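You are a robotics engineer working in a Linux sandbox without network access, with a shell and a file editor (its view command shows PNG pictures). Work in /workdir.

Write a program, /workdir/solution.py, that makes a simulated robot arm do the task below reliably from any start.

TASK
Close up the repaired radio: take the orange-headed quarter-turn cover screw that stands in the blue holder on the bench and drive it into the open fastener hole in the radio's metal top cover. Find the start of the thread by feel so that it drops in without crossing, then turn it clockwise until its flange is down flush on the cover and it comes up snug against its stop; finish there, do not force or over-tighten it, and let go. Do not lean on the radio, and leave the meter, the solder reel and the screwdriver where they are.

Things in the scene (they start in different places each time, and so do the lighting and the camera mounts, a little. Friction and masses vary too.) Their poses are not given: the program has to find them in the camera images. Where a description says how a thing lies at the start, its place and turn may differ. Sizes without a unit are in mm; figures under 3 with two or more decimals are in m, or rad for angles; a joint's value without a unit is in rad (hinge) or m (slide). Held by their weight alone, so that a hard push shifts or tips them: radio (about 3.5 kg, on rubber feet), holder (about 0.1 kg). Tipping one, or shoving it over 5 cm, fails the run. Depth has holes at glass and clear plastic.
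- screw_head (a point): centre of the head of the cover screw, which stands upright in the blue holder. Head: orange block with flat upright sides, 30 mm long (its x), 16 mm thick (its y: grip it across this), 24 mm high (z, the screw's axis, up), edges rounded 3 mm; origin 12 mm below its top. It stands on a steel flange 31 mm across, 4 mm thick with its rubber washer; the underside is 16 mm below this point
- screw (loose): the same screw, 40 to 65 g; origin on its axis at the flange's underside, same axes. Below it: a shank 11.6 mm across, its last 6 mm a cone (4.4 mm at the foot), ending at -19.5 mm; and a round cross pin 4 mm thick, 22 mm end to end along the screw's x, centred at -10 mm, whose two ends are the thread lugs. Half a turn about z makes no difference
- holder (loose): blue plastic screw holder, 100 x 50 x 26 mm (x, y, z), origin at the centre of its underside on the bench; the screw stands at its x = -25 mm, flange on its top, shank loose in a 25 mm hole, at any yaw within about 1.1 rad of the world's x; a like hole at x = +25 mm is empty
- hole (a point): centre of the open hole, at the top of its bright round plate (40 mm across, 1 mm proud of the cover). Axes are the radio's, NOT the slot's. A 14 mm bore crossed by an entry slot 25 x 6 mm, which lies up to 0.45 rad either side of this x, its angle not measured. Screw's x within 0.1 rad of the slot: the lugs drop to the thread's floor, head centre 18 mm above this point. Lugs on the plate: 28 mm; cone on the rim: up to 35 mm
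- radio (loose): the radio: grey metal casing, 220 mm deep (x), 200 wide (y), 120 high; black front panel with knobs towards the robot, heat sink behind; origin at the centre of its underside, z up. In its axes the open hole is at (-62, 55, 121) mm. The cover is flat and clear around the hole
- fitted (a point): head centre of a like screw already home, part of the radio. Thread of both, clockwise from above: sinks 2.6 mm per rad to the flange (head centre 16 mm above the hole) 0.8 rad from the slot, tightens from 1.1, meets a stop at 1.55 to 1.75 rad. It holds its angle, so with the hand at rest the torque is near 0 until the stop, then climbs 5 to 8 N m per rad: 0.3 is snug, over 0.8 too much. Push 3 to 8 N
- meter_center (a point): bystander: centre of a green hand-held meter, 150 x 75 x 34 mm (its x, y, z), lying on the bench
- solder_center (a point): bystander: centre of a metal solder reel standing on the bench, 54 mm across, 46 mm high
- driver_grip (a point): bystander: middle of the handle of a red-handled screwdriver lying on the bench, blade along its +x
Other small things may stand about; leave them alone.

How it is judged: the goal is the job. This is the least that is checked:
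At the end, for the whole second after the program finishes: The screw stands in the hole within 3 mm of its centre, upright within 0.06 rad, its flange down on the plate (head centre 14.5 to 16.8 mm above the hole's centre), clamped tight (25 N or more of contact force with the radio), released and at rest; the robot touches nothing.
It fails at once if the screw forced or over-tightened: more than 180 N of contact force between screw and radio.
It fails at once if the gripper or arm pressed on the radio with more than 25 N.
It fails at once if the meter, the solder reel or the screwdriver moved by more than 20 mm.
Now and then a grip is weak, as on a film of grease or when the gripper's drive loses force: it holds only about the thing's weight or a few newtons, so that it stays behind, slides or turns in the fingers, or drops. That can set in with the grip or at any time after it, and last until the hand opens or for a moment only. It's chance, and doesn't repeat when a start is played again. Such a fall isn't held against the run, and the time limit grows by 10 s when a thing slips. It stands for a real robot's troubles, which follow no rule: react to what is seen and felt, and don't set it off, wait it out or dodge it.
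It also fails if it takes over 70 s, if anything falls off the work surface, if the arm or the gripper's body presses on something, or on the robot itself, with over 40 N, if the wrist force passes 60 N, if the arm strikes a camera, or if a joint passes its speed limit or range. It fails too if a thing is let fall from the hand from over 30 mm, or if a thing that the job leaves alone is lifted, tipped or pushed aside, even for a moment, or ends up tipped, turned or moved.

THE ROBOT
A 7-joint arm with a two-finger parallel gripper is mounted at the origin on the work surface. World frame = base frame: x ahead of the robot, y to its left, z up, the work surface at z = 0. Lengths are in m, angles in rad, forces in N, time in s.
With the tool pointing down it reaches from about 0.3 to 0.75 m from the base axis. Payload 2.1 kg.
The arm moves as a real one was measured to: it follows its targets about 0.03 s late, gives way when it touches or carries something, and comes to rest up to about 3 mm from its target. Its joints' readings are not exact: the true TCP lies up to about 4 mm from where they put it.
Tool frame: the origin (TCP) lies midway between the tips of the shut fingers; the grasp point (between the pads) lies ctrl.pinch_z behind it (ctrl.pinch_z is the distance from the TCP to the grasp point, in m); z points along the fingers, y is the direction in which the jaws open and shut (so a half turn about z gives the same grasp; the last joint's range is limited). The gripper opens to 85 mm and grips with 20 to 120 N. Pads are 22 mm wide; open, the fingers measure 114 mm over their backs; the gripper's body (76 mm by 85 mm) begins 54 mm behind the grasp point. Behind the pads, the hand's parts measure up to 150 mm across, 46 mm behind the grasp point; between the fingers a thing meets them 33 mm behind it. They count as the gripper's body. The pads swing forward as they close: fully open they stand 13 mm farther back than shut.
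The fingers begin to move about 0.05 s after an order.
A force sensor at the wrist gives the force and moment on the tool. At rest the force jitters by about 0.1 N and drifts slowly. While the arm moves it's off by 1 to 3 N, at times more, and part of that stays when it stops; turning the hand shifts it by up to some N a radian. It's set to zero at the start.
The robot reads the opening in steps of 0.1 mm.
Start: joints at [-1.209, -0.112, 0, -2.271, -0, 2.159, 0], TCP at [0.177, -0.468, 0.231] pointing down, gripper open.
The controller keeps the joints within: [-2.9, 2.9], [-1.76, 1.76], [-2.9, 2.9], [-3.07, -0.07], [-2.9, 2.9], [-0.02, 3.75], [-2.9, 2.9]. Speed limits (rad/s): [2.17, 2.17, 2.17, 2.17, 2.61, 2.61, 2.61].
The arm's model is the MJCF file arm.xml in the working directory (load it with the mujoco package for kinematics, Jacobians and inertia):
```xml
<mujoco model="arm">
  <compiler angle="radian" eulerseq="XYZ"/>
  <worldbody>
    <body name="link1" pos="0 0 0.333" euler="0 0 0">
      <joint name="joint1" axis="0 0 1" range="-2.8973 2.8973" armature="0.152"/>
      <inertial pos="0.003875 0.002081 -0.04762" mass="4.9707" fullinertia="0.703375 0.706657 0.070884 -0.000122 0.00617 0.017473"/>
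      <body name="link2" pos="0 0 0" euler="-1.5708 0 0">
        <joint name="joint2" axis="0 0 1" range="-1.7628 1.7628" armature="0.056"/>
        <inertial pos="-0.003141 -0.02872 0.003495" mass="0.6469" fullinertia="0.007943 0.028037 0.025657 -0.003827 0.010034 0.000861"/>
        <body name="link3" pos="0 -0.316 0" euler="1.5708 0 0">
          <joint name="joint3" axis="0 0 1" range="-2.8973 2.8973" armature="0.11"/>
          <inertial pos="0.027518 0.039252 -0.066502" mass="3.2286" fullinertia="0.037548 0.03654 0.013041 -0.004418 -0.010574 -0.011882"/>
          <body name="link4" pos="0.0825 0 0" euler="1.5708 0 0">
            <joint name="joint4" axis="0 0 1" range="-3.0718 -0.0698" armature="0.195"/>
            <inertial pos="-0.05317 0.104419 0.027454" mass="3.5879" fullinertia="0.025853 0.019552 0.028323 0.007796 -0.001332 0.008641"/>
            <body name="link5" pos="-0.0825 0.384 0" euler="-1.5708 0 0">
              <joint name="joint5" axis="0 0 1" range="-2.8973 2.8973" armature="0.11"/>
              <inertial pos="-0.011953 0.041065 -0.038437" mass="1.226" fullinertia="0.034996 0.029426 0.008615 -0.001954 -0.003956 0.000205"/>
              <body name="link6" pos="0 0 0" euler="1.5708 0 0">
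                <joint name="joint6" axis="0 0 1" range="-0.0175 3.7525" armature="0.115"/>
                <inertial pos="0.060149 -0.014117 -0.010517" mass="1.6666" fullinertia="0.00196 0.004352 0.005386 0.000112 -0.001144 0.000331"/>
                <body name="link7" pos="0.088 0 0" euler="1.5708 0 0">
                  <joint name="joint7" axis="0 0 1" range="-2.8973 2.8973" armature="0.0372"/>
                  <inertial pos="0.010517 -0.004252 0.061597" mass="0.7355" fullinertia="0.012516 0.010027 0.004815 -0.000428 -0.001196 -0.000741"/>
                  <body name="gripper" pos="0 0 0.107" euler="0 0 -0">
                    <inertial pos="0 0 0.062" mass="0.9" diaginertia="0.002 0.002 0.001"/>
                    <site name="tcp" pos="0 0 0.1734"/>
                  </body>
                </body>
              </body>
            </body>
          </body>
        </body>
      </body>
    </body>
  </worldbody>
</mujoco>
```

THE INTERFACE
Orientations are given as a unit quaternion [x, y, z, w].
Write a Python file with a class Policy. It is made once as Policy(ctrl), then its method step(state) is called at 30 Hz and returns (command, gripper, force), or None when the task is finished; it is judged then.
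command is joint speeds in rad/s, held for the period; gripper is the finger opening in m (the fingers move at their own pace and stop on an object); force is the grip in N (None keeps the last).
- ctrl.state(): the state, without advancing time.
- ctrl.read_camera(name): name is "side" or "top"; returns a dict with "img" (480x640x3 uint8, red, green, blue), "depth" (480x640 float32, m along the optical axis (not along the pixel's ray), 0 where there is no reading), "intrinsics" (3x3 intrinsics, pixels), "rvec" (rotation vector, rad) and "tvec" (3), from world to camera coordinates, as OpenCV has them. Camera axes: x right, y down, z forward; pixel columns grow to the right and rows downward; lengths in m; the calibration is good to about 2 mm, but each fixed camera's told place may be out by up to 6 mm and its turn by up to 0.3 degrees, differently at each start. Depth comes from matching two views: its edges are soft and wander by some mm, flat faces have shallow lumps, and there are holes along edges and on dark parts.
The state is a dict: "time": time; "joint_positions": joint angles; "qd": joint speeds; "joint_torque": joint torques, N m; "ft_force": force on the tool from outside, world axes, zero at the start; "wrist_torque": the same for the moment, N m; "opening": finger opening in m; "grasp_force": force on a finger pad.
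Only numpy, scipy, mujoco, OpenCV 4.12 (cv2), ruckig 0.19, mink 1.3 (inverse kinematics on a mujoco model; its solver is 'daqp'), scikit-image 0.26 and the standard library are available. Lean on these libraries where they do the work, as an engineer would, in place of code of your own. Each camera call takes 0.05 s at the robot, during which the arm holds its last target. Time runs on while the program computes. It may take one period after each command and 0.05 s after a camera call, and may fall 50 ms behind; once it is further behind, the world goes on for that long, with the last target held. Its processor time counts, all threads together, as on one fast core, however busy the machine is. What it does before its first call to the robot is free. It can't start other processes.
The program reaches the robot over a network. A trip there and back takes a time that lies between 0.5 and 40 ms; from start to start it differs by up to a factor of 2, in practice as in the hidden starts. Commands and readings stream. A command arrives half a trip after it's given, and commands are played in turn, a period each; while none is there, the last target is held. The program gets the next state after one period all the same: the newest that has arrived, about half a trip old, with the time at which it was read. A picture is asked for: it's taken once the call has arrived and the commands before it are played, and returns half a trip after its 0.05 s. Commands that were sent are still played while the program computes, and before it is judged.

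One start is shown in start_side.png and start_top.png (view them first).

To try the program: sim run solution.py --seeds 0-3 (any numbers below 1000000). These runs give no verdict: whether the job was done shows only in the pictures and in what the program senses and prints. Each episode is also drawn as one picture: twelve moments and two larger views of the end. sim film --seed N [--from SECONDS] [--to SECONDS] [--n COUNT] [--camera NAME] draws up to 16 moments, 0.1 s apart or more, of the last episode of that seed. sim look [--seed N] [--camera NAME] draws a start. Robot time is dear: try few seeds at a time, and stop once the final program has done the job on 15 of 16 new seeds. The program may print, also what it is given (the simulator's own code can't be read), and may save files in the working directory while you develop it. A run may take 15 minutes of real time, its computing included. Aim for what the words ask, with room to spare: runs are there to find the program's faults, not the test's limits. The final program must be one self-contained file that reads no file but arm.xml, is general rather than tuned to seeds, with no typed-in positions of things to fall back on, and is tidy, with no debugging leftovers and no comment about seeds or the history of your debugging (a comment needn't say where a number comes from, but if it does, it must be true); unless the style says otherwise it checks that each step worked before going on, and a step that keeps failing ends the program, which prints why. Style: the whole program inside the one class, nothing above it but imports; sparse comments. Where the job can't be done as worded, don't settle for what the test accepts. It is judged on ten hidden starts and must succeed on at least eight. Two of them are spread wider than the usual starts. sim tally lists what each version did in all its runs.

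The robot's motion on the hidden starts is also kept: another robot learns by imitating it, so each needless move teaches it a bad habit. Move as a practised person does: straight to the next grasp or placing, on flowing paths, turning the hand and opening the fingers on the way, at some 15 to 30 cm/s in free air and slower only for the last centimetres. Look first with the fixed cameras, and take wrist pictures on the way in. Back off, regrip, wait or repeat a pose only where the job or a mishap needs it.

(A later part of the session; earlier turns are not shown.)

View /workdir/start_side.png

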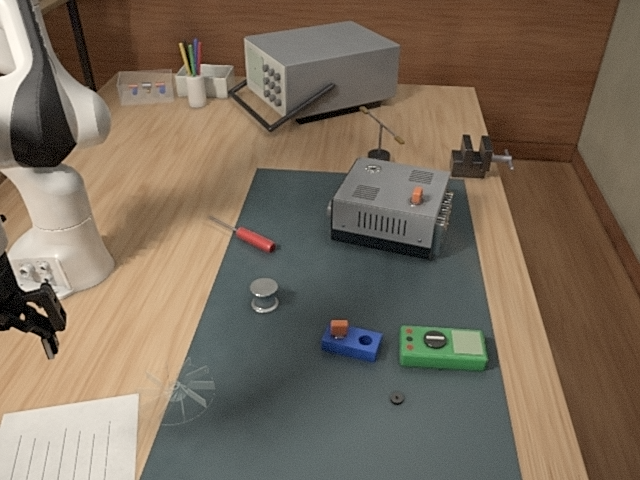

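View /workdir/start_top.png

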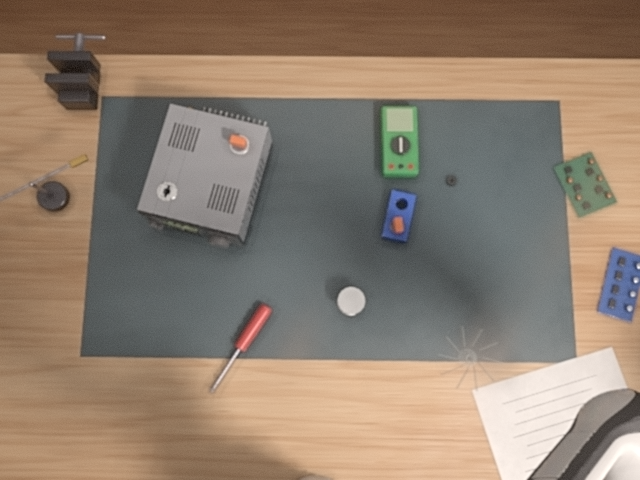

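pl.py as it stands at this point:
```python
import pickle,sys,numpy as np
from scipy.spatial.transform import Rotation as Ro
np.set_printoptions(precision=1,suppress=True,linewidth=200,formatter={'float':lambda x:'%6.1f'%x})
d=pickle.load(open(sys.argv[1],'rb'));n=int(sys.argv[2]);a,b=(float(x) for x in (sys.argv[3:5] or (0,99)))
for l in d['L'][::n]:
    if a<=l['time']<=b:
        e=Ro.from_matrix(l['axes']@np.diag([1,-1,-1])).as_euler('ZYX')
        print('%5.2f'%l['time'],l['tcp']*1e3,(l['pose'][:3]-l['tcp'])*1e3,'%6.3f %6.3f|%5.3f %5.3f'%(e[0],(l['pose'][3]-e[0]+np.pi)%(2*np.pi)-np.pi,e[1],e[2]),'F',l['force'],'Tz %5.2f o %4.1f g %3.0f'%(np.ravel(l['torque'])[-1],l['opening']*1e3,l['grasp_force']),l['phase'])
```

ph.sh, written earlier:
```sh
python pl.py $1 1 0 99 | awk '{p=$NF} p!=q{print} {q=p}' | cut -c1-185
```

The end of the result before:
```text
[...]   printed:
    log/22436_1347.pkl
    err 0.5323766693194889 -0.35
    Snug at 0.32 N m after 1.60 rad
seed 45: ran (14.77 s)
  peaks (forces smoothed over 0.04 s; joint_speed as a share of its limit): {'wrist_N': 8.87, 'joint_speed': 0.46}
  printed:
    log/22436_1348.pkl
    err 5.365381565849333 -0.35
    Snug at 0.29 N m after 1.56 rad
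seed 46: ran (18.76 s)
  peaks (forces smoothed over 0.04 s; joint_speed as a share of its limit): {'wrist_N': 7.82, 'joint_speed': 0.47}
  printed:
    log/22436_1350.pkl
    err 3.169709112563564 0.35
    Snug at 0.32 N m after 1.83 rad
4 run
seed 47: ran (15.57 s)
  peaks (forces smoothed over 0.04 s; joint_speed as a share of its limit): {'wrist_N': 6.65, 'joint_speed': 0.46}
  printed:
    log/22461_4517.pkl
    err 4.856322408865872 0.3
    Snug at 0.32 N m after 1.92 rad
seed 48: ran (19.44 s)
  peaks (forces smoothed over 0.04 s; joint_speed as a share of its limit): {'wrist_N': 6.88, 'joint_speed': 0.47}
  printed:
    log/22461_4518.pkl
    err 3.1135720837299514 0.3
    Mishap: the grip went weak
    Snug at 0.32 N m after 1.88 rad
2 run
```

```bash
cd /workdir; for f in 22384_31258 22436_1345 22436_1348 22436_1350 22461_4517 22461_4518; do echo $f; sh ph.sh log/$f.pkl; done; python pl.py log/22408_531.pkl 3 7.5 13 | cut -c1-180
```

```text
22384_31258
 0.00 [ 176.1 -465.3  230.6] [   0.0    0.0   -0.0] -1.209  0.000|0.001 -0.000 F [   0.0    0.0    0.0] Tz  0.00 o 85.3 g   0 pick/grasp/travel
 2.67 [ 544.0 -246.9   35.2] [   0.1    0.0   -0.2] -0.521  0.001|-0.000 -0.001 F [   0.1    0.2    0.3] Tz  0.01 o 43.9 g   0 pick/grasp/close
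 3.04 [ 544.2 -247.5   35.5] [  -0.1    0.6   -0.5] -0.522  0.002|-0.001 -0.001 F [  -0.3   -0.4    1.5] Tz  0.02 o 14.7 g  60 carry/travel
 3.94 [ 545.7 -233.6  149.8] [  -0.6   -1.0   -5.3] -0.508 -0.001|-0.003 -0.001 F [   0.5    0.8    1.5] Tz  0.02 o 15.8 g  12 carry/put_back/travel
 5.01 [ 544.4 -247.4   56.0] [  -0.3    0.5    0.0] -0.522  0.002|-0.000 -0.003 F [  -0.0    0.3   -1.9] Tz -0.02 o 15.8 g  12 carry/put_back
 5.74 [ 543.8 -247.1   36.7] [   0.2    0.2   -1.1] -0.522  0.002|0.001 -0.003 F [  -0.1    0.5   -2.0] Tz -0.01 o 15.8 g  12 let_go/open
 5.94 [ 544.5 -247.7   36.1] [  -0.7    0.6    0.6] -0.522  0.002|-0.002 -0.002 F [   0.2    0.2   -1.4] Tz -0.00 o 32.5 g   0 let_go/travel
 6.88 [ 544.4 -247.9   96.9] [  -0.6    0.7   -0.2] -0.522  0.002|-0.003 -0.003 F [  -0.0   -0.4   -1.6] Tz -0.01 o 43.9 g   0 pick/grasp/travel
 7.99 [ 545.7 -245.0   34.9] [  -0.0    0.1    0.1] -0.745  0.000|0.000 0.000 F [   0.5    0.6   -1.2] Tz -0.04 o 43.9 g   0 pick/grasp/close
 8.36 [ 546.0 -245.2   35.4] [  -0.4    0.4   -0.4] -0.746  0.000|-0.001 0.001 F [   0.5    0.4   -1.8] Tz -0.02 o 14.7 g  59 carry/travel
11.03 [ 576.0  153.1  164.8] [  -0.6    1.4   -1.8] -0.177  0.002|0.001 -0.001 F [   0.2   -0.2   -1.6] Tz -0.01 o 14.7 g  59 carry/zero_wrist
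11.32 [ 575.5  153.5  156.9] [  -0.1    1.0   -1.9] -0.175  0.001|0.001 -0.002 F [   0.7   -0.1   -2.3] Tz -0.03 o 14.7 g  59 seat/press/comply
12.69 [ 574.7  152.9  132.4] [  -0.2    1.0   -1.4] -0.176 -0.004|0.002 -0.002 F [  -3.1   -1.5    5.1] Tz -0.01 o 14.7 g  60 tighten/comply
15.03 [ 575.5  153.6  130.4] [  -1.3    0.0   -2.2] -1.869 -0.003|0.005 0.004 F [   0.9   -0.7    5.1] Tz  0.31 o 14.7 g  60 let_go/open
15.22 [ 575.7  153.6  129.8] [  -0.1   -0.0    0.6] -1.873  0.001|0.004 0.002 F [  -0.2   -0.3    1.2] Tz -0.00 o 31.5 g   0 let_go/travel
16.16 [ 576.5  154.1  190.5] [  -0.9   -0.5   -0.2] -1.872  0.001|0.005 0.001 F [  -0.7   -0.6    0.6] Tz -0.01 o 43.9 g   0 
22436_1345
 0.00 [ 176.1 -465.3  230.6] [   0.0    0.0   -0.0] -1.209  0.000|0.001 -0.000 F [   0.0    0.0    0.0] Tz -0.01 o 85.3 g   0 pick/grasp/travel
 2.46 [ 415.5 -291.9   35.3] [  -0.4    0.1   -0.3]  0.296  0.001|-0.001 -0.001 F [  -0.3   -0.1    0.3] Tz  0.01 o 43.9 g   0 pick/grasp/close
 2.83 [ 415.7 -292.4   35.6] [  -0.6    0.7   -0.6]  0.296  0.001|-0.001 -0.002 F [  -0.5   -0.3    0.5] Tz  0.01 o 14.7 g  60 carry/travel
 5.36 [ 429.0   70.5  165.5] [  -0.3    0.7   -2.3]  0.366  0.001|0.000 0.001 F [  -1.0   -0.1   -0.3] Tz  0.01 o 14.7 g  60 carry/zero_wrist
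 5.66 [ 428.8   70.7  157.7] [  -0.0    0.5   -2.5]  0.366  0.002|0.001 0.001 F [  -1.2   -0.6   -0.6] Tz -0.00 o 14.7 g  60 seat/press/comply
 6.29 [ 429.5   71.1  150.0] [  -1.0    0.7   -2.6]  0.367  0.001|-0.002 0.001 F [   0.2   -0.0    3.9] Tz -0.01 o 14.7 g  60 seat/feel_for_bore/slide_to/comply
 6.59 [ 427.0   75.2  148.1] [   0.1    0.2   -2.6]  0.368 -0.000|0.001 0.001 F [   0.0    0.3   -0.1] Tz  0.00 o 14.7 g  60 seat/press/comply
 7.12 [ 427.1   76.3  142.3] [  -0.3   -0.5   -2.3]  0.367  0.016|0.000 0.001 F [  -0.7    1.3    4.3] Tz  0.00 o 14.7 g  60 seat/feel_for_slot/comply
 8.59 [ 426.8   77.2  140.3] [  -0.4   -0.1   -3.0]  0.141  0.022|-0.001 0.001 F [   1.5    1.3    0.3] Tz -0.02 o 14.7 g  60 seat/press/comply
 9.06 [ 427.0   77.2  135.4] [  -0.5   -0.0   -2.5]  0.163 -0.006|-0.001 -0.001 F [  -0.0    1.8    3.6] Tz -0.05 o 14.7 g  60 tighten/comply
11.89 [ 424.5   76.5  130.8] [  -0.3    0.1   -0.7] -1.741 -0.001|0.001 -0.003 F [  -1.4   -0.6    4.3] Tz  0.29 o 14.7 g  60 let_go/open
12.09 [ 425.0   76.5  130.8] [  -0.6    0.1    0.0] -1.744  0.001|0.002 -0.000 F [   1.2    0.2    0.2] Tz -0.01 o 30.4 g   0 let_go/travel
13.03 [ 425.4   76.6  191.0] [  -1.0   -0.1   -0.2] -1.743  0.001|0.003 0.002 F [   1.1    0.5    0.4] Tz  0.00 o 43.9 g   0 
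22436_1348
 0.00 [ 176.1 -465.3  230.6] [   0.0    0.0   -0.0] -1.209  0.000|0.001 -0.000 F [   0.0    0.0    0.0] Tz -0.01 o 85.3 g   0 pick/grasp/travel
 2.48 [ 399.2 -298.9   35.3] [  -0.5    0.2   -0.3]  0.535  0.001|-0.001 -0.002 F [  -0.1    0.0    0.4] Tz  0.02 o 43.9 g   0 pick/grasp/close
 2.84 [ 399.5 -299.5   35.7] [  -0.8    0.8   -0.7]  0.534  0.001|-0.001 -0.003 F [  -0.1    0.0    0.9] Tz  0.02 o 14.7 g  60 carry/travel
 5.41 [ 417.8   69.7  165.7] [  -0.3    0.9   -2.4]  0.030  0.001|0.001 0.001 F [  -0.6    0.4   -0.9] Tz  0.01 o 14.7 g  60 carry/zero_wrist
 5.71 [ 417.5   70.1  157.9] [   0.1    0.5   -2.5]  0.029  0.001|0.001 0.001 F [  -0.6    0.0   -0.6] Tz  0.01 o 14.7 g  60 seat/press/comply
 7.17 [ 416.1   73.6  142.6] [  -0.4   -0.6   -2.2]  0.030  0.015|0.001 0.001 F [  -2.1    0.8    4.9] Tz -0.01 o 14.7 g  60 seat/feel_for_slot/comply
 9.68 [ 415.1   75.0  140.9] [  -0.4   -0.3   -2.6]  0.220 -0.020|-0.001 -0.001 F [   0.2    0.2    1.4] Tz  0.04 o 14.7 g  60 seat/press/comply
10.34 [ 415.3   74.9  132.5] [  -0.6   -0.2   -1.8]  0.199 -0.004|-0.001 0.001 F [   0.2   -1.1    3.8] Tz -0.02 o 14.7 g  60 tighten/comply
12.31 [ 415.3   73.9  130.9] [  -1.0    0.0   -0.9] -1.354 -0.003|0.002 0.001 F [  -1.0   -0.9    4.8] Tz  0.29 o 14.7 g  60 let_go/open
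12.51 [ 415.3   73.8  130.8] [  -0.0    0.2    0.1] -1.358  0.001|0.002 0.001 F [   0.3   -0.4    0.2] Tz -0.02 o 30.4 g   0 let_go/travel
13.44 [ 416.2   74.0  191.1] [  -0.9   -0.1   -0.1] -1.357  0.001|0.002 0.002 F [   0.3   -0.4    0.3] Tz -0.00 o 43.9 g   0 
22436_1350
 0.00 [ 176.1 -465.3  230.6] [   0.0    0.0   -0.0] -1.209  0.000|0.001 -0.000 F [   0.0    0.0    0.0] Tz -0.01 o 85.3 g   0 pick/grasp/travel
 2.60 [ 431.0 -220.3   35.3] [  -0.5    0.1   -0.3]  0.262  0.001|-0.001 -0.001 F [   0.1   -0.6    0.2] Tz -0.01 o 43.9 g   0 pick/grasp/close
 2.97 [ 431.3 -220.8   35.6] [  -0.7    0.6   -0.6]  0.261  0.001|-0.002 -0.002 F [   0.2   -0.4    0.3] Tz -0.01 o 14.7 g  60 carry/travel
 5.67 [ 418.6  184.7  165.2] [  -0.2    0.3   -2.0]  0.662  0.001|-0.000 0.001 F [  -0.1   -0.0   -0.7] Tz -0.01 o 14.7 g  60 carry/zero_wrist
 5.97 [ 418.5  184.6  157.6] [  -0.1    0.4   -2.3]  0.661  0.002|0.001 0.001 F [  -0.5   -0.1   -0.6] Tz -0.02 o 14.7 g  60 seat/press/comply
 6.57 [ 419.0  185.1  150.4] [  -1.1    0.5   -2.2]  0.662  0.001|-0.002 0.001 F [  -0.9    0.1    3.7] Tz  0.01 o 14.7 g  60 seat/feel_for_bore/slide_to/comply
 8.97 [ 421.5  180.9  148.7] [  -1.0    0.4   -1.9]  0.663  0.000|-0.002 -0.001 F [   1.4   -1.5    2.8] Tz  0.02 o 14.7 g  60 seat/press/comply
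 9.43 [ 422.2  180.5  147.8] [  -0.9    0.9   -2.6]  0.661  0.002|-0.003 -0.001 F [   1.3   -1.0    3.9] Tz  0.01 o 14.7 g  60 seat/feel_for_bore/slide_to/comply
 9.87 [ 428.1  183.5  145.9] [  -1.4    1.4   -2.4]  0.663  0.000|-0.002 -0.002 F [   1.0   -1.3    0.9] Tz  0.01 o 14.7 g  60 seat/press/comply
10.40 [ 429.8  184.1  142.3] [  -1.8    0.4   -2.3]  0.662  0.016|-0.004 -0.002 F [   1.1   -1.2    4.9] Tz -0.00 o 14.7 g  60 seat/feel_for_slot/comply
11.77 [ 429.5  182.9  140.2] [  -1.3    1.5   -2.3]  0.477  0.026|-0.001 -0.001 F [   2.1   -0.7    1.3] Tz -0.02 o 14.7 g  60 seat/press/comply
12.33 [ 429.9  183.1  135.6] [  -1.4    1.1   -2.6]  0.503  0.015|-0.001 -0.003 F [   0.8   -1.5    3.7] Tz -0.04 o 14.7 g  60 seat/feel_for_slot/comply
13.50 [ 430.0  182.9  133.8] [  -1.2    0.9   -2.9]  0.407  0.026|-0.001 -0.000 F [   0.6    0.9   -0.1] Tz  0.01 o 14.7 g  60 seat/press/comply
13.63 [ 430.2  183.1  132.7] [  -1.4    0.8   -2.1]  0.435 -0.008|-0.001 -0.003 F [  -0.2   -0.7    6.1] Tz -0.01 o 14.7 g  60 tighten/comply
16.30 [ 431.1  184.0  130.9] [  -1.3    0.0   -2.0] -1.395 -0.002|0.003 0.005 F [   1.2    0.0    5.6] Tz  0.33 o 14.7 g  60 let_go/open
16.50 [ 431.2  184.0  130.5] [  -0.0   -0.0    0.4] -1.398  0.001|0.003 0.003 F [  -0.1    0.6    0.7] Tz  0.01 o 31.5 g   0 let_go/travel
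17.43 [ 431.9  184.4  191.0] [  -0.8   -0.5   -0.2] -1.398  0.000|0.003 0.002 F [  -0.6    0.5    0.3] Tz -0.00 o 43.9 g   0 
22461_4517
 0.00 [ 176.1 -465.3  230.6] [   0.0    0.0   -0.0] -1.209  0.000|0.001 -0.000 F [   0.0    0.0    0.0] Tz  0.01 o 85.3 g   0 pick/grasp/travel
 3.11 [ 598.5 -210.0   35.4] [  -0.4    0.3   -0.4]  0.747  0.001|0.000 -0.003 F [   0.1    0.2   -0.2] Tz  0.00 o 43.9 g   0 pick/grasp/close
 3.48 [ 598.7 -210.6   35.6] [  -0.6    0.8   -0.6]  0.747  0.002|0.000 -0.003 F [   0.0    0.5    0.3] Tz  0.02 o 14.7 g  60 carry/travel
 6.38 [ 601.4  255.2  164.7] [  -0.8    1.1   -1.4]  0.132  0.002|0.000 -0.002 F [   0.0    0.7   -0.5] Tz -0.00 o 14.7 g  60 carry/zero_wrist
 6.67 [ 600.7  255.7  157.2] [  -0.0    0.5   -1.8]  0.134  0.001|0.001 -0.002 F [   0.3    0.8   -0.4] Tz  0.02 o 14.7 g  60 seat/press/comply
 8.18 [ 602.4  258.3  142.4] [  -1.2   -0.6   -2.4]  0.135  0.015|-0.004 0.002 F [   0.1    1.7    4.5] Tz -0.01 o 15.8 g  12 seat/feel_for_slot/comply
 9.54 [ 601.9  259.3  140.0] [  -0.3   -0.8   -2.3] -0.051  0.026|-0.001 0.003 F [   0.5    2.0    0.2] Tz -0.00 o 15.8 g  12 seat/press/comply
10.21 [ 602.2  259.3  135.5] [  -0.6   -0.5   -3.0] -0.026 -0.005|-0.001 0.001 F [  -0.7    0.7    3.9] Tz -0.05 o 15.8 g  12 tighten/comply
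13.11 [ 600.4  258.4  130.9] [  -0.8   -0.5   -1.4] -1.945 -0.003|0.003 -0.001 F [  -1.2   -0.4    4.6] Tz  0.32 o 15.8 g  15 let_go/open
13.31 [ 600.4  258.5  130.9] [  -0.0   -0.1    0.0] -1.949  0.001|0.003 -0.001 F [  -0.8   -0.2    0.3] Tz -0.01 o 32.5 g   0 let_go/travel
14.24 [ 601.3  259.0  191.1] [  -0.9   -0.6   -0.2] -1.949  0.000|0.005 0.000 F [  -0.5   -0.5    0.2] Tz -0.02 o 43.9 g   0 
22461_4518
 0.00 [ 176.1 -465.3  230.6] [   0.0    0.0   -0.0] -1.209  0.000|0.001 -0.000 F [   0.0    0.0    0.0] Tz  0.00 o 85.3 g   0 pick/grasp/travel
 2.47 [ 450.4 -240.3   35.2] [  -0.2   -0.0   -0.2] -0.408  0.001|-0.000 -0.000 F [  -0.3   -0.6   -0.3] Tz -0.01 o 43.9 g   0 pick/grasp/close
 2.83 [ 450.6 -240.8   35.5] [  -0.3    0.5   -0.4] -0.409  0.001|-0.001 -0.001 F [  -0.6   -0.0    0.4] Tz  0.00 o 14.7 g  60 carry/travel
 3.17 [ 451.5 -241.2   39.0] [  -1.2    0.9    0.8] -0.409  0.001|-0.004 -0.001 F [   0.6   -0.1   -0.4] Tz -0.00 o 15.9 g   1 carry/put_back
 3.37 [ 450.1 -240.6   38.0] [   0.1    0.2   -2.1] -0.409  0.001|0.002 -0.001 F [   0.5    0.5   -0.5] Tz  0.01 o 15.9 g   1 let_go/open
 3.57 [ 451.2 -241.5   36.7] [  -1.1    0.9    1.3] -0.409  0.002|-0.003 -0.001 F [   0.5   -0.1   -0.1] Tz  0.00 o 32.7 g   0 let_go/travel
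 4.50 [ 450.7 -241.5   98.2] [  -0.6    0.9   -0.2] -0.409  0.002|-0.003 -0.002 F [   0.3    0.3   -0.7] Tz -0.01 o 43.9 g   0 pick/grasp/travel
 5.58 [ 450.6 -239.2   34.7] [  -0.0    0.2    0.3] -0.553 -0.000|-0.000 0.000 F [   0.1   -0.3   -0.3] Tz -0.00 o 43.9 g   0 pick/grasp/close
 5.95 [ 451.1 -239.4   35.2] [  -0.6    0.5   -0.2] -0.553 -0.000|-0.002 0.000 F [   0.5    0.2   -0.9] Tz  0.01 o 14.7 g  60 carry/travel
 8.62 [ 434.0  142.4  164.9] [  -0.3    0.5   -2.1]  0.389  0.001|0.000 0.001 F [   1.0    0.4   -0.9] Tz  0.00 o 14.7 g  60 carry/zero_wrist
 8.92 [ 433.8  142.5  157.1] [  -0.1    0.5   -2.2]  0.389  0.002|0.001 0.001 F [  -0.2    0.3   -1.6] Tz -0.00 o 14.7 g  60 seat/press/comply
 9.55 [ 434.3  142.9  149.1] [  -0.9    0.7   -2.5]  0.389  0.001|-0.001 0.001 F [  -0.5   -0.3    2.9] Tz  0.00 o 15.8 g  12 seat/feel_for_bore/slide_to/comply
11.08 [ 433.9  138.5  147.2] [  -0.1    0.4   -2.1]  0.388  0.003|0.001 0.001 F [  -1.0    1.3    1.0] Tz  0.01 o 15.8 g  12 seat/press/comply
12.22 [ 436.9  139.5  141.0] [  -2.6   -0.5   -2.7]  0.389  0.017|-0.006 -0.000 F [   0.6    1.1    4.9] Tz -0.02 o 15.8 g  12 seat/feel_for_slot/comply
13.58 [ 437.0  139.5  139.0] [  -2.2   -0.0   -3.3]  0.205  0.026|-0.005 0.000 F [   1.6    0.9    0.4] Tz -0.00 o 15.8 g  12 seat/press/comply
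14.22 [ 437.4  139.6  134.2] [  -2.2    0.0   -2.8]  0.231 -0.006|-0.004 -0.002 F [   1.3   -0.0    3.3] Tz -0.05 o 15.8 g  12 tighten/comply
16.98 [ 439.7  140.1  130.1] [  -1.5   -0.2   -2.0] -1.643 -0.002|0.005 0.006 F [   0.9   -0.7    5.5] Tz  0.31 o 15.8 g  15 let_go/open
17.18 [ 439.6  140.1  130.0] [   0.0    0.0    0.1] -1.645  0.001|0.003 0.002 F [  -0.5   -0.1    0.4] Tz  0.00 o 32.5 g   0 let_go/travel
18.12 [ 440.6  140.5  190.3] [  -0.9   -0.4   -0.2] -1.645  0.000|0.003 0.002 F [  -0.8   -0.3    0.6] Tz -0.01 o 43.9 g   0 
 7.53 [ 521.8   84.9  132.5] [  -1.0    1.5   -2.7]  0.011 -0.091|-0.001 0.001 F [   0.2   -1.2    2.2] Tz  0.01 o 14.7 g  60 tighten/comply
 7.63 [ 521.8   85.5  132.3] [  -1.0    0.9   -2.8] -0.109 -0.091|-0.001 0.002 F [   1.4    0.3    3.7] Tz -0.02 o 14.7 g  60 tighten/comply
 7.73 [ 521.7   85.5  132.0] [  -1.0    0.8   -2.7] -0.229 -0.091|-0.001 0.002 F [  -0.0   -0.6    3.0] Tz -0.01 o 14.7 g  60 tighten/comply
 7.83 [ 521.6   85.0  131.6] [  -0.9    1.3   -2.5] -0.349 -0.091|0.000 0.001 F [  -0.6   -1.5    4.2] Tz  0.00 o 14.7 g  60 tighten/comply
 7.93 [ 521.6   85.0  131.4] [  -0.9    1.2   -2.5] -0.469 -0.091|0.000 0.002 F [  -0.5   -0.8    3.7] Tz -0.02 o 14.7 g  60 tighten/comply
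 8.03 [ 521.6   85.2  131.2] [  -1.0    1.0   -2.7] -0.589 -0.091|0.000 0.002 F [  -1.0   -1.6    3.3] Tz  0.01 o 14.7 g  60 tighten/comply
 8.13 [ 521.5   85.2  131.1] [  -1.0    1.0   -2.8] -0.709 -0.091|0.001 0.002 F [  -1.8    0.1    3.0] Tz  0.02 o 14.7 g  60 tighten/comply
 8.23 [ 521.4   85.3  131.0] [  -1.1    1.0   -2.7] -0.829 -0.090|0.001 0.002 F [  -2.3    0.5    5.8] Tz  0.05 o 14.7 g  61 tighten/comply
 8.33 [ 521.3   85.1  130.8] [  -1.0    1.0   -2.9] -0.945 -0.073|0.001 0.001 F [   0.9   -1.6    0.5] Tz  0.01 o 17.1 g   0 tighten/comply
 8.43 [ 520.2   85.2  128.6] [   0.6   -0.1    1.5] -1.024  0.006|0.002 -0.001 F [  -0.5   -0.4   -0.5] Tz -0.08 o 19.9 g   0 tighten/regrip/open
 8.53 [ 520.9   85.4  129.0] [  -0.1   -0.4    1.2] -1.021  0.003|0.001 0.001 F [   0.0    0.6   -0.0] Tz  0.01 o 29.7 g   0 tighten/regrip/travel
 8.63 [ 521.9   85.3  129.7] [  -1.1   -0.2    0.4] -1.019  0.015|0.000 0.002 F [   0.2    0.2    1.1] Tz  0.01 o 30.0 g   0 tighten/regrip/travel
 8.73 [ 521.9   85.4  129.7] [  -1.1   -0.3    0.4] -1.001  0.037|0.000 0.002 F [   0.3    0.1    0.4] Tz -0.02 o 30.0 g   0 tighten/regrip/travel
 8.83 [ 521.8   85.6  129.7] [  -1.0   -0.6    0.4] -0.953  0.053|-0.001 0.002 F [  -0.6    0.1    0.4] Tz  0.00 o 30.0 g   0 tighten/regrip/travel
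 8.93 [ 521.8   85.7  129.7] [  -1.0   -0.6    0.4] -0.886  0.054|-0.001 0.002 F [   0.7   -0.2    0.2] Tz  0.00 o 30.0 g   0 tighten/regrip/travel
 9.03 [ 521.8   85.4  129.7] [  -1.0   -0.4    0.4] -0.819  0.043|-0.001 0.002 F [   0.7    0.1    1.0] Tz  0.04 o 30.0 g   0 tighten/regrip/travel
 9.13 [ 521.9   85.2  129.7] [  -1.1   -0.2    0.4] -0.769  0.020|-0.001 0.001 F [   1.1   -0.1    0.7] Tz  0.03 o 30.0 g   0 tighten/regrip/travel
 9.23 [ 521.9   85.2  129.7] [  -1.1   -0.2    0.4] -0.748  0.005|-0.001 0.001 F [   0.4   -0.1    0.5] Tz  0.03 o 30.0 g   0 tighten/regrip/travel
 9.33 [ 521.9   85.2  129.7] [  -1.1   -0.2    0.4] -0.746  0.002|-0.001 0.001 F [   0.4   -0.2    0.2] Tz  0.01 o 30.0 g   0 tighten/regrip/close
 9.43 [ 521.9   85.2  129.7] [  -1.1   -0.2    0.4] -0.746  0.002|-0.001 0.001 F [   0.3   -0.0    0.5] Tz  0.01 o 22.8 g   0 tighten/regrip/close
 9.53 [ 521.9   84.9  130.0] [  -1.1    0.1    0.1] -0.746  0.003|-0.001 0.001 F [  -0.2   -0.0   -0.0] Tz  0.01 o 14.7 g  59 tighten/regrip/close
 9.63 [ 521.7   84.9  129.9] [  -0.9    0.2   -1.7] -0.747 -0.030|-0.001 0.001 F [   0.0   -0.0    0.7] Tz  0.02 o 14.7 g  59 tighten/comply
 9.73 [ 521.6   84.7  129.7] [  -0.8    0.3   -2.1] -0.791 -0.069|-0.000 0.001 F [   0.2   -0.1    1.9] Tz  0.03 o 15.4 g  29 tighten/comply
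 9.83 [ 521.1   84.3  128.7] [  -0.3    0.7   -2.5] -0.887 -0.084|0.002 0.001 F [  -0.2   -0.2    1.6] Tz  0.02 o 15.9 g   4 tighten/comply
 9.93 [ 521.0   83.9  127.1] [  -0.3    1.1   -1.9] -0.995 -0.064|0.002 -0.000 F [  -1.8   -1.7    6.4] Tz  0.04 o 16.5 g   5 tighten/comply
10.03 [ 521.0   83.7  127.1] [  -0.2    0.8   -1.4] -1.078 -0.030|0.002 -0.000 F [  -1.5   -0.3    4.0] Tz  0.04 o 18.0 g   3 tighten/regrip/open
10.13 [ 521.0   83.8  127.1] [   0.0   -0.0    0.0] -1.111  0.004|0.002 -0.000 F [  -0.8   -0.5    1.9] Tz  0.00 o 21.1 g   1 tighten/regrip/open
10.23 [ 521.2   83.8  127.2] [  -0.1   -0.0   -0.0] -1.110  0.006|0.002 -0.000 F [   0.0    0.2    0.6] Tz -0.00 o 30.0 g   0 tighten/regrip/travel
10.33 [ 521.2   83.8  127.2] [  -0.1   -0.0   -0.0] -1.105  0.021|0.002 -0.000 F [  -0.2   -0.3    0.5] Tz -0.03 o 30.0 g   0 tighten/regrip/travel
10.43 [ 521.1   84.0  127.2] [  -0.1   -0.2   -0.0] -1.078  0.040|0.001 -0.000 F [  -0.3    0.0    0.6] Tz -0.00 o 30.0 g   0 tighten/regrip/travel
10.53 [ 521.1   84.3  127.2] [  -0.0   -0.5   -0.0] -1.028  0.045|0.000 -0.000 F [   0.8   -0.0    0.0] Tz -0.00 o 30.0 g   0 tighten/regrip/travel
10.63 [ 521.1   84.1  127.2] [  -0.1   -0.4   -0.0] -0.972  0.037|0.001 -0.000 F [   0.4   -0.1    0.4] Tz  0.02 o 30.0 g   0 tighten/regrip/travel
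10.73 [ 521.2   83.8  127.2] [  -0.1   -0.0   -0.0] -0.929  0.018|0.001 -0.000 F [   0.4   -0.0    0.6] Tz  0.04 o 30.0 g   0 tighten/regrip/travel
10.83 [ 521.2   83.7  127.2] [  -0.1    0.0   -0.0] -0.912  0.004|0.001 -0.000 F [  -0.1   -0.2    0.8] Tz  0.01 o 30.0 g   0 tighten/regrip/travel
10.93 [ 521.2   83.7  127.2] [  -0.1    0.0   -0.0] -0.910  0.003|0.001 -0.000 F [  -0.0    0.1    0.6] Tz  0.01 o 30.0 g   0 tighten/regrip/close
11.03 [ 521.2   83.7  127.2] [  -0.1    0.0   -0.0] -0.910  0.003|0.001 -0.000 F [   0.0    0.1    0.5] Tz  0.01 o 22.8 g   0 tighten/regrip/close
11.13 [ 521.6   83.7  127.6] [  -0.6    0.0   -0.4] -0.910  0.003|-0.000 0.001 F [   0.1    0.1    1.7] Tz  0.02 o 14.8 g  59 tighten/regrip/close
11.23 [ 521.6   83.7  127.5] [  -0.6    0.0   -1.4] -0.911 -0.030|0.000 0.001 F [  -0.6    0.2    2.3] Tz  0.06 o 14.8 g  59 tighten/comply
11.33 [ 521.5   83.6  127.5] [  -0.5    0.1   -1.6] -0.955 -0.066|0.001 0.001 F [  -0.6    0.5    4.1] Tz  0.09 o 14.8 g  60 tighten/comply
11.43 [ 521.5   83.3  127.4] [  -0.6    0.4   -1.6] -1.041 -0.058|0.002 0.001 F [  -2.1   -0.7    4.6] Tz  0.07 o 14.8 g  60 tighten/comply
11.53 [ 521.5   83.2  127.4] [  -0.7    0.5   -1.7] -1.115 -0.046|0.002 0.001 F [  -2.1   -0.0    5.3] Tz  0.09 o 14.8 g  60 tighten/comply
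11.63 [ 521.5   83.2  127.4] [  -0.9    0.6   -1.4] -1.173 -0.036|0.002 0.001 F [  -1.9   -0.2    6.3] Tz  0.12 o 14.8 g  60 tighten/comply
11.73 [ 521.4   83.2  127.4] [  -1.1    0.5   -1.3] -1.218 -0.031|0.002 0.000 F [  -2.0   -0.5    5.2] Tz  0.13 o 14.8 g  60 tighten/comply
11.83 [ 521.2   83.1  127.4] [  -1.1    0.5   -1.3] -1.258 -0.031|0.002 0.000 F [  -2.1   -0.2    4.9] Tz  0.11 o 14.8 g  60 tighten/comply
11.93 [ 520.9   83.1  127.4] [  -0.9    0.5   -1.3] -1.298 -0.031|0.002 -0.000 F [  -1.7   -0.8    5.4] Tz  0.13 o 14.8 g  60 tighten/comply
12.03 [ 520.6   83.0  127.4] [  -1.0    0.5   -1.2] -1.338 -0.031|0.002 -0.000 F [  -3.0   -0.9    5.7] Tz  0.12 o 14.8 g  60 tighten/comply
12.13 [ 520.2   83.0  127.4] [  -0.8    0.4   -1.2] -1.378 -0.031|0.002 -0.001 F [  -1.9   -0.3    4.6] Tz  0.14 o 14.8 g  60 tighten/comply
12.23 [ 519.9   83.0  127.4] [  -0.9    0.5   -1.3] -1.417 -0.032|0.002 -0.001 F [  -3.2    0.4    5.0] Tz  0.18 o 14.8 g  60 tighten/comply
12.33 [ 519.7   83.0  127.4] [  -1.0    0.5   -1.4] -1.456 -0.022|0.002 -0.001 F [  -2.0   -0.5    4.6] Tz  0.29 o 14.8 g  59 tighten/comply
12.43 [ 519.5   83.0  127.4] [  -0.8    0.4   -1.4] -1.480 -0.005|0.002 -0.001 F [  -1.2   -0.7    4.6] Tz  0.33 o 14.8 g  59 tighten/comply
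12.53 [ 519.5   83.0  127.4] [  -0.8    0.4   -1.5] -1.483 -0.002|0.002 -0.001 F [  -1.2   -0.7    4.8] Tz  0.35 o 14.8 g  59 tighten/comply
12.63 [ 519.5   83.0  127.4] [  -0.3    0.1   -0.5] -1.483 -0.002|0.002 -0.001 F [  -1.2   -0.4    4.9] Tz  0.33 o 14.8 g  59 let_go/open
12.73 [ 519.5   83.0  127.3] [   0.0    0.0    0.1] -1.485  0.000|0.002 -0.001 F [   0.0   -0.2    0.0] Tz  0.02 o 22.0 g   0 let_go/open
12.83 [ 519.8   83.0  127.4] [  -0.3   -0.0    0.1] -1.486  0.001|0.002 -0.000 F [   0.8   -0.3    0.9] Tz  0.05 o 32.7 g   0 let_go/travel
12.93 [ 519.8   83.0  127.4] [  -0.3   -0.0    1.9] -1.486  0.001|0.002 -0.000 F [   0.7   -0.1    0.3] Tz  0.03 o 39.9 g   0 let_go/travel
```

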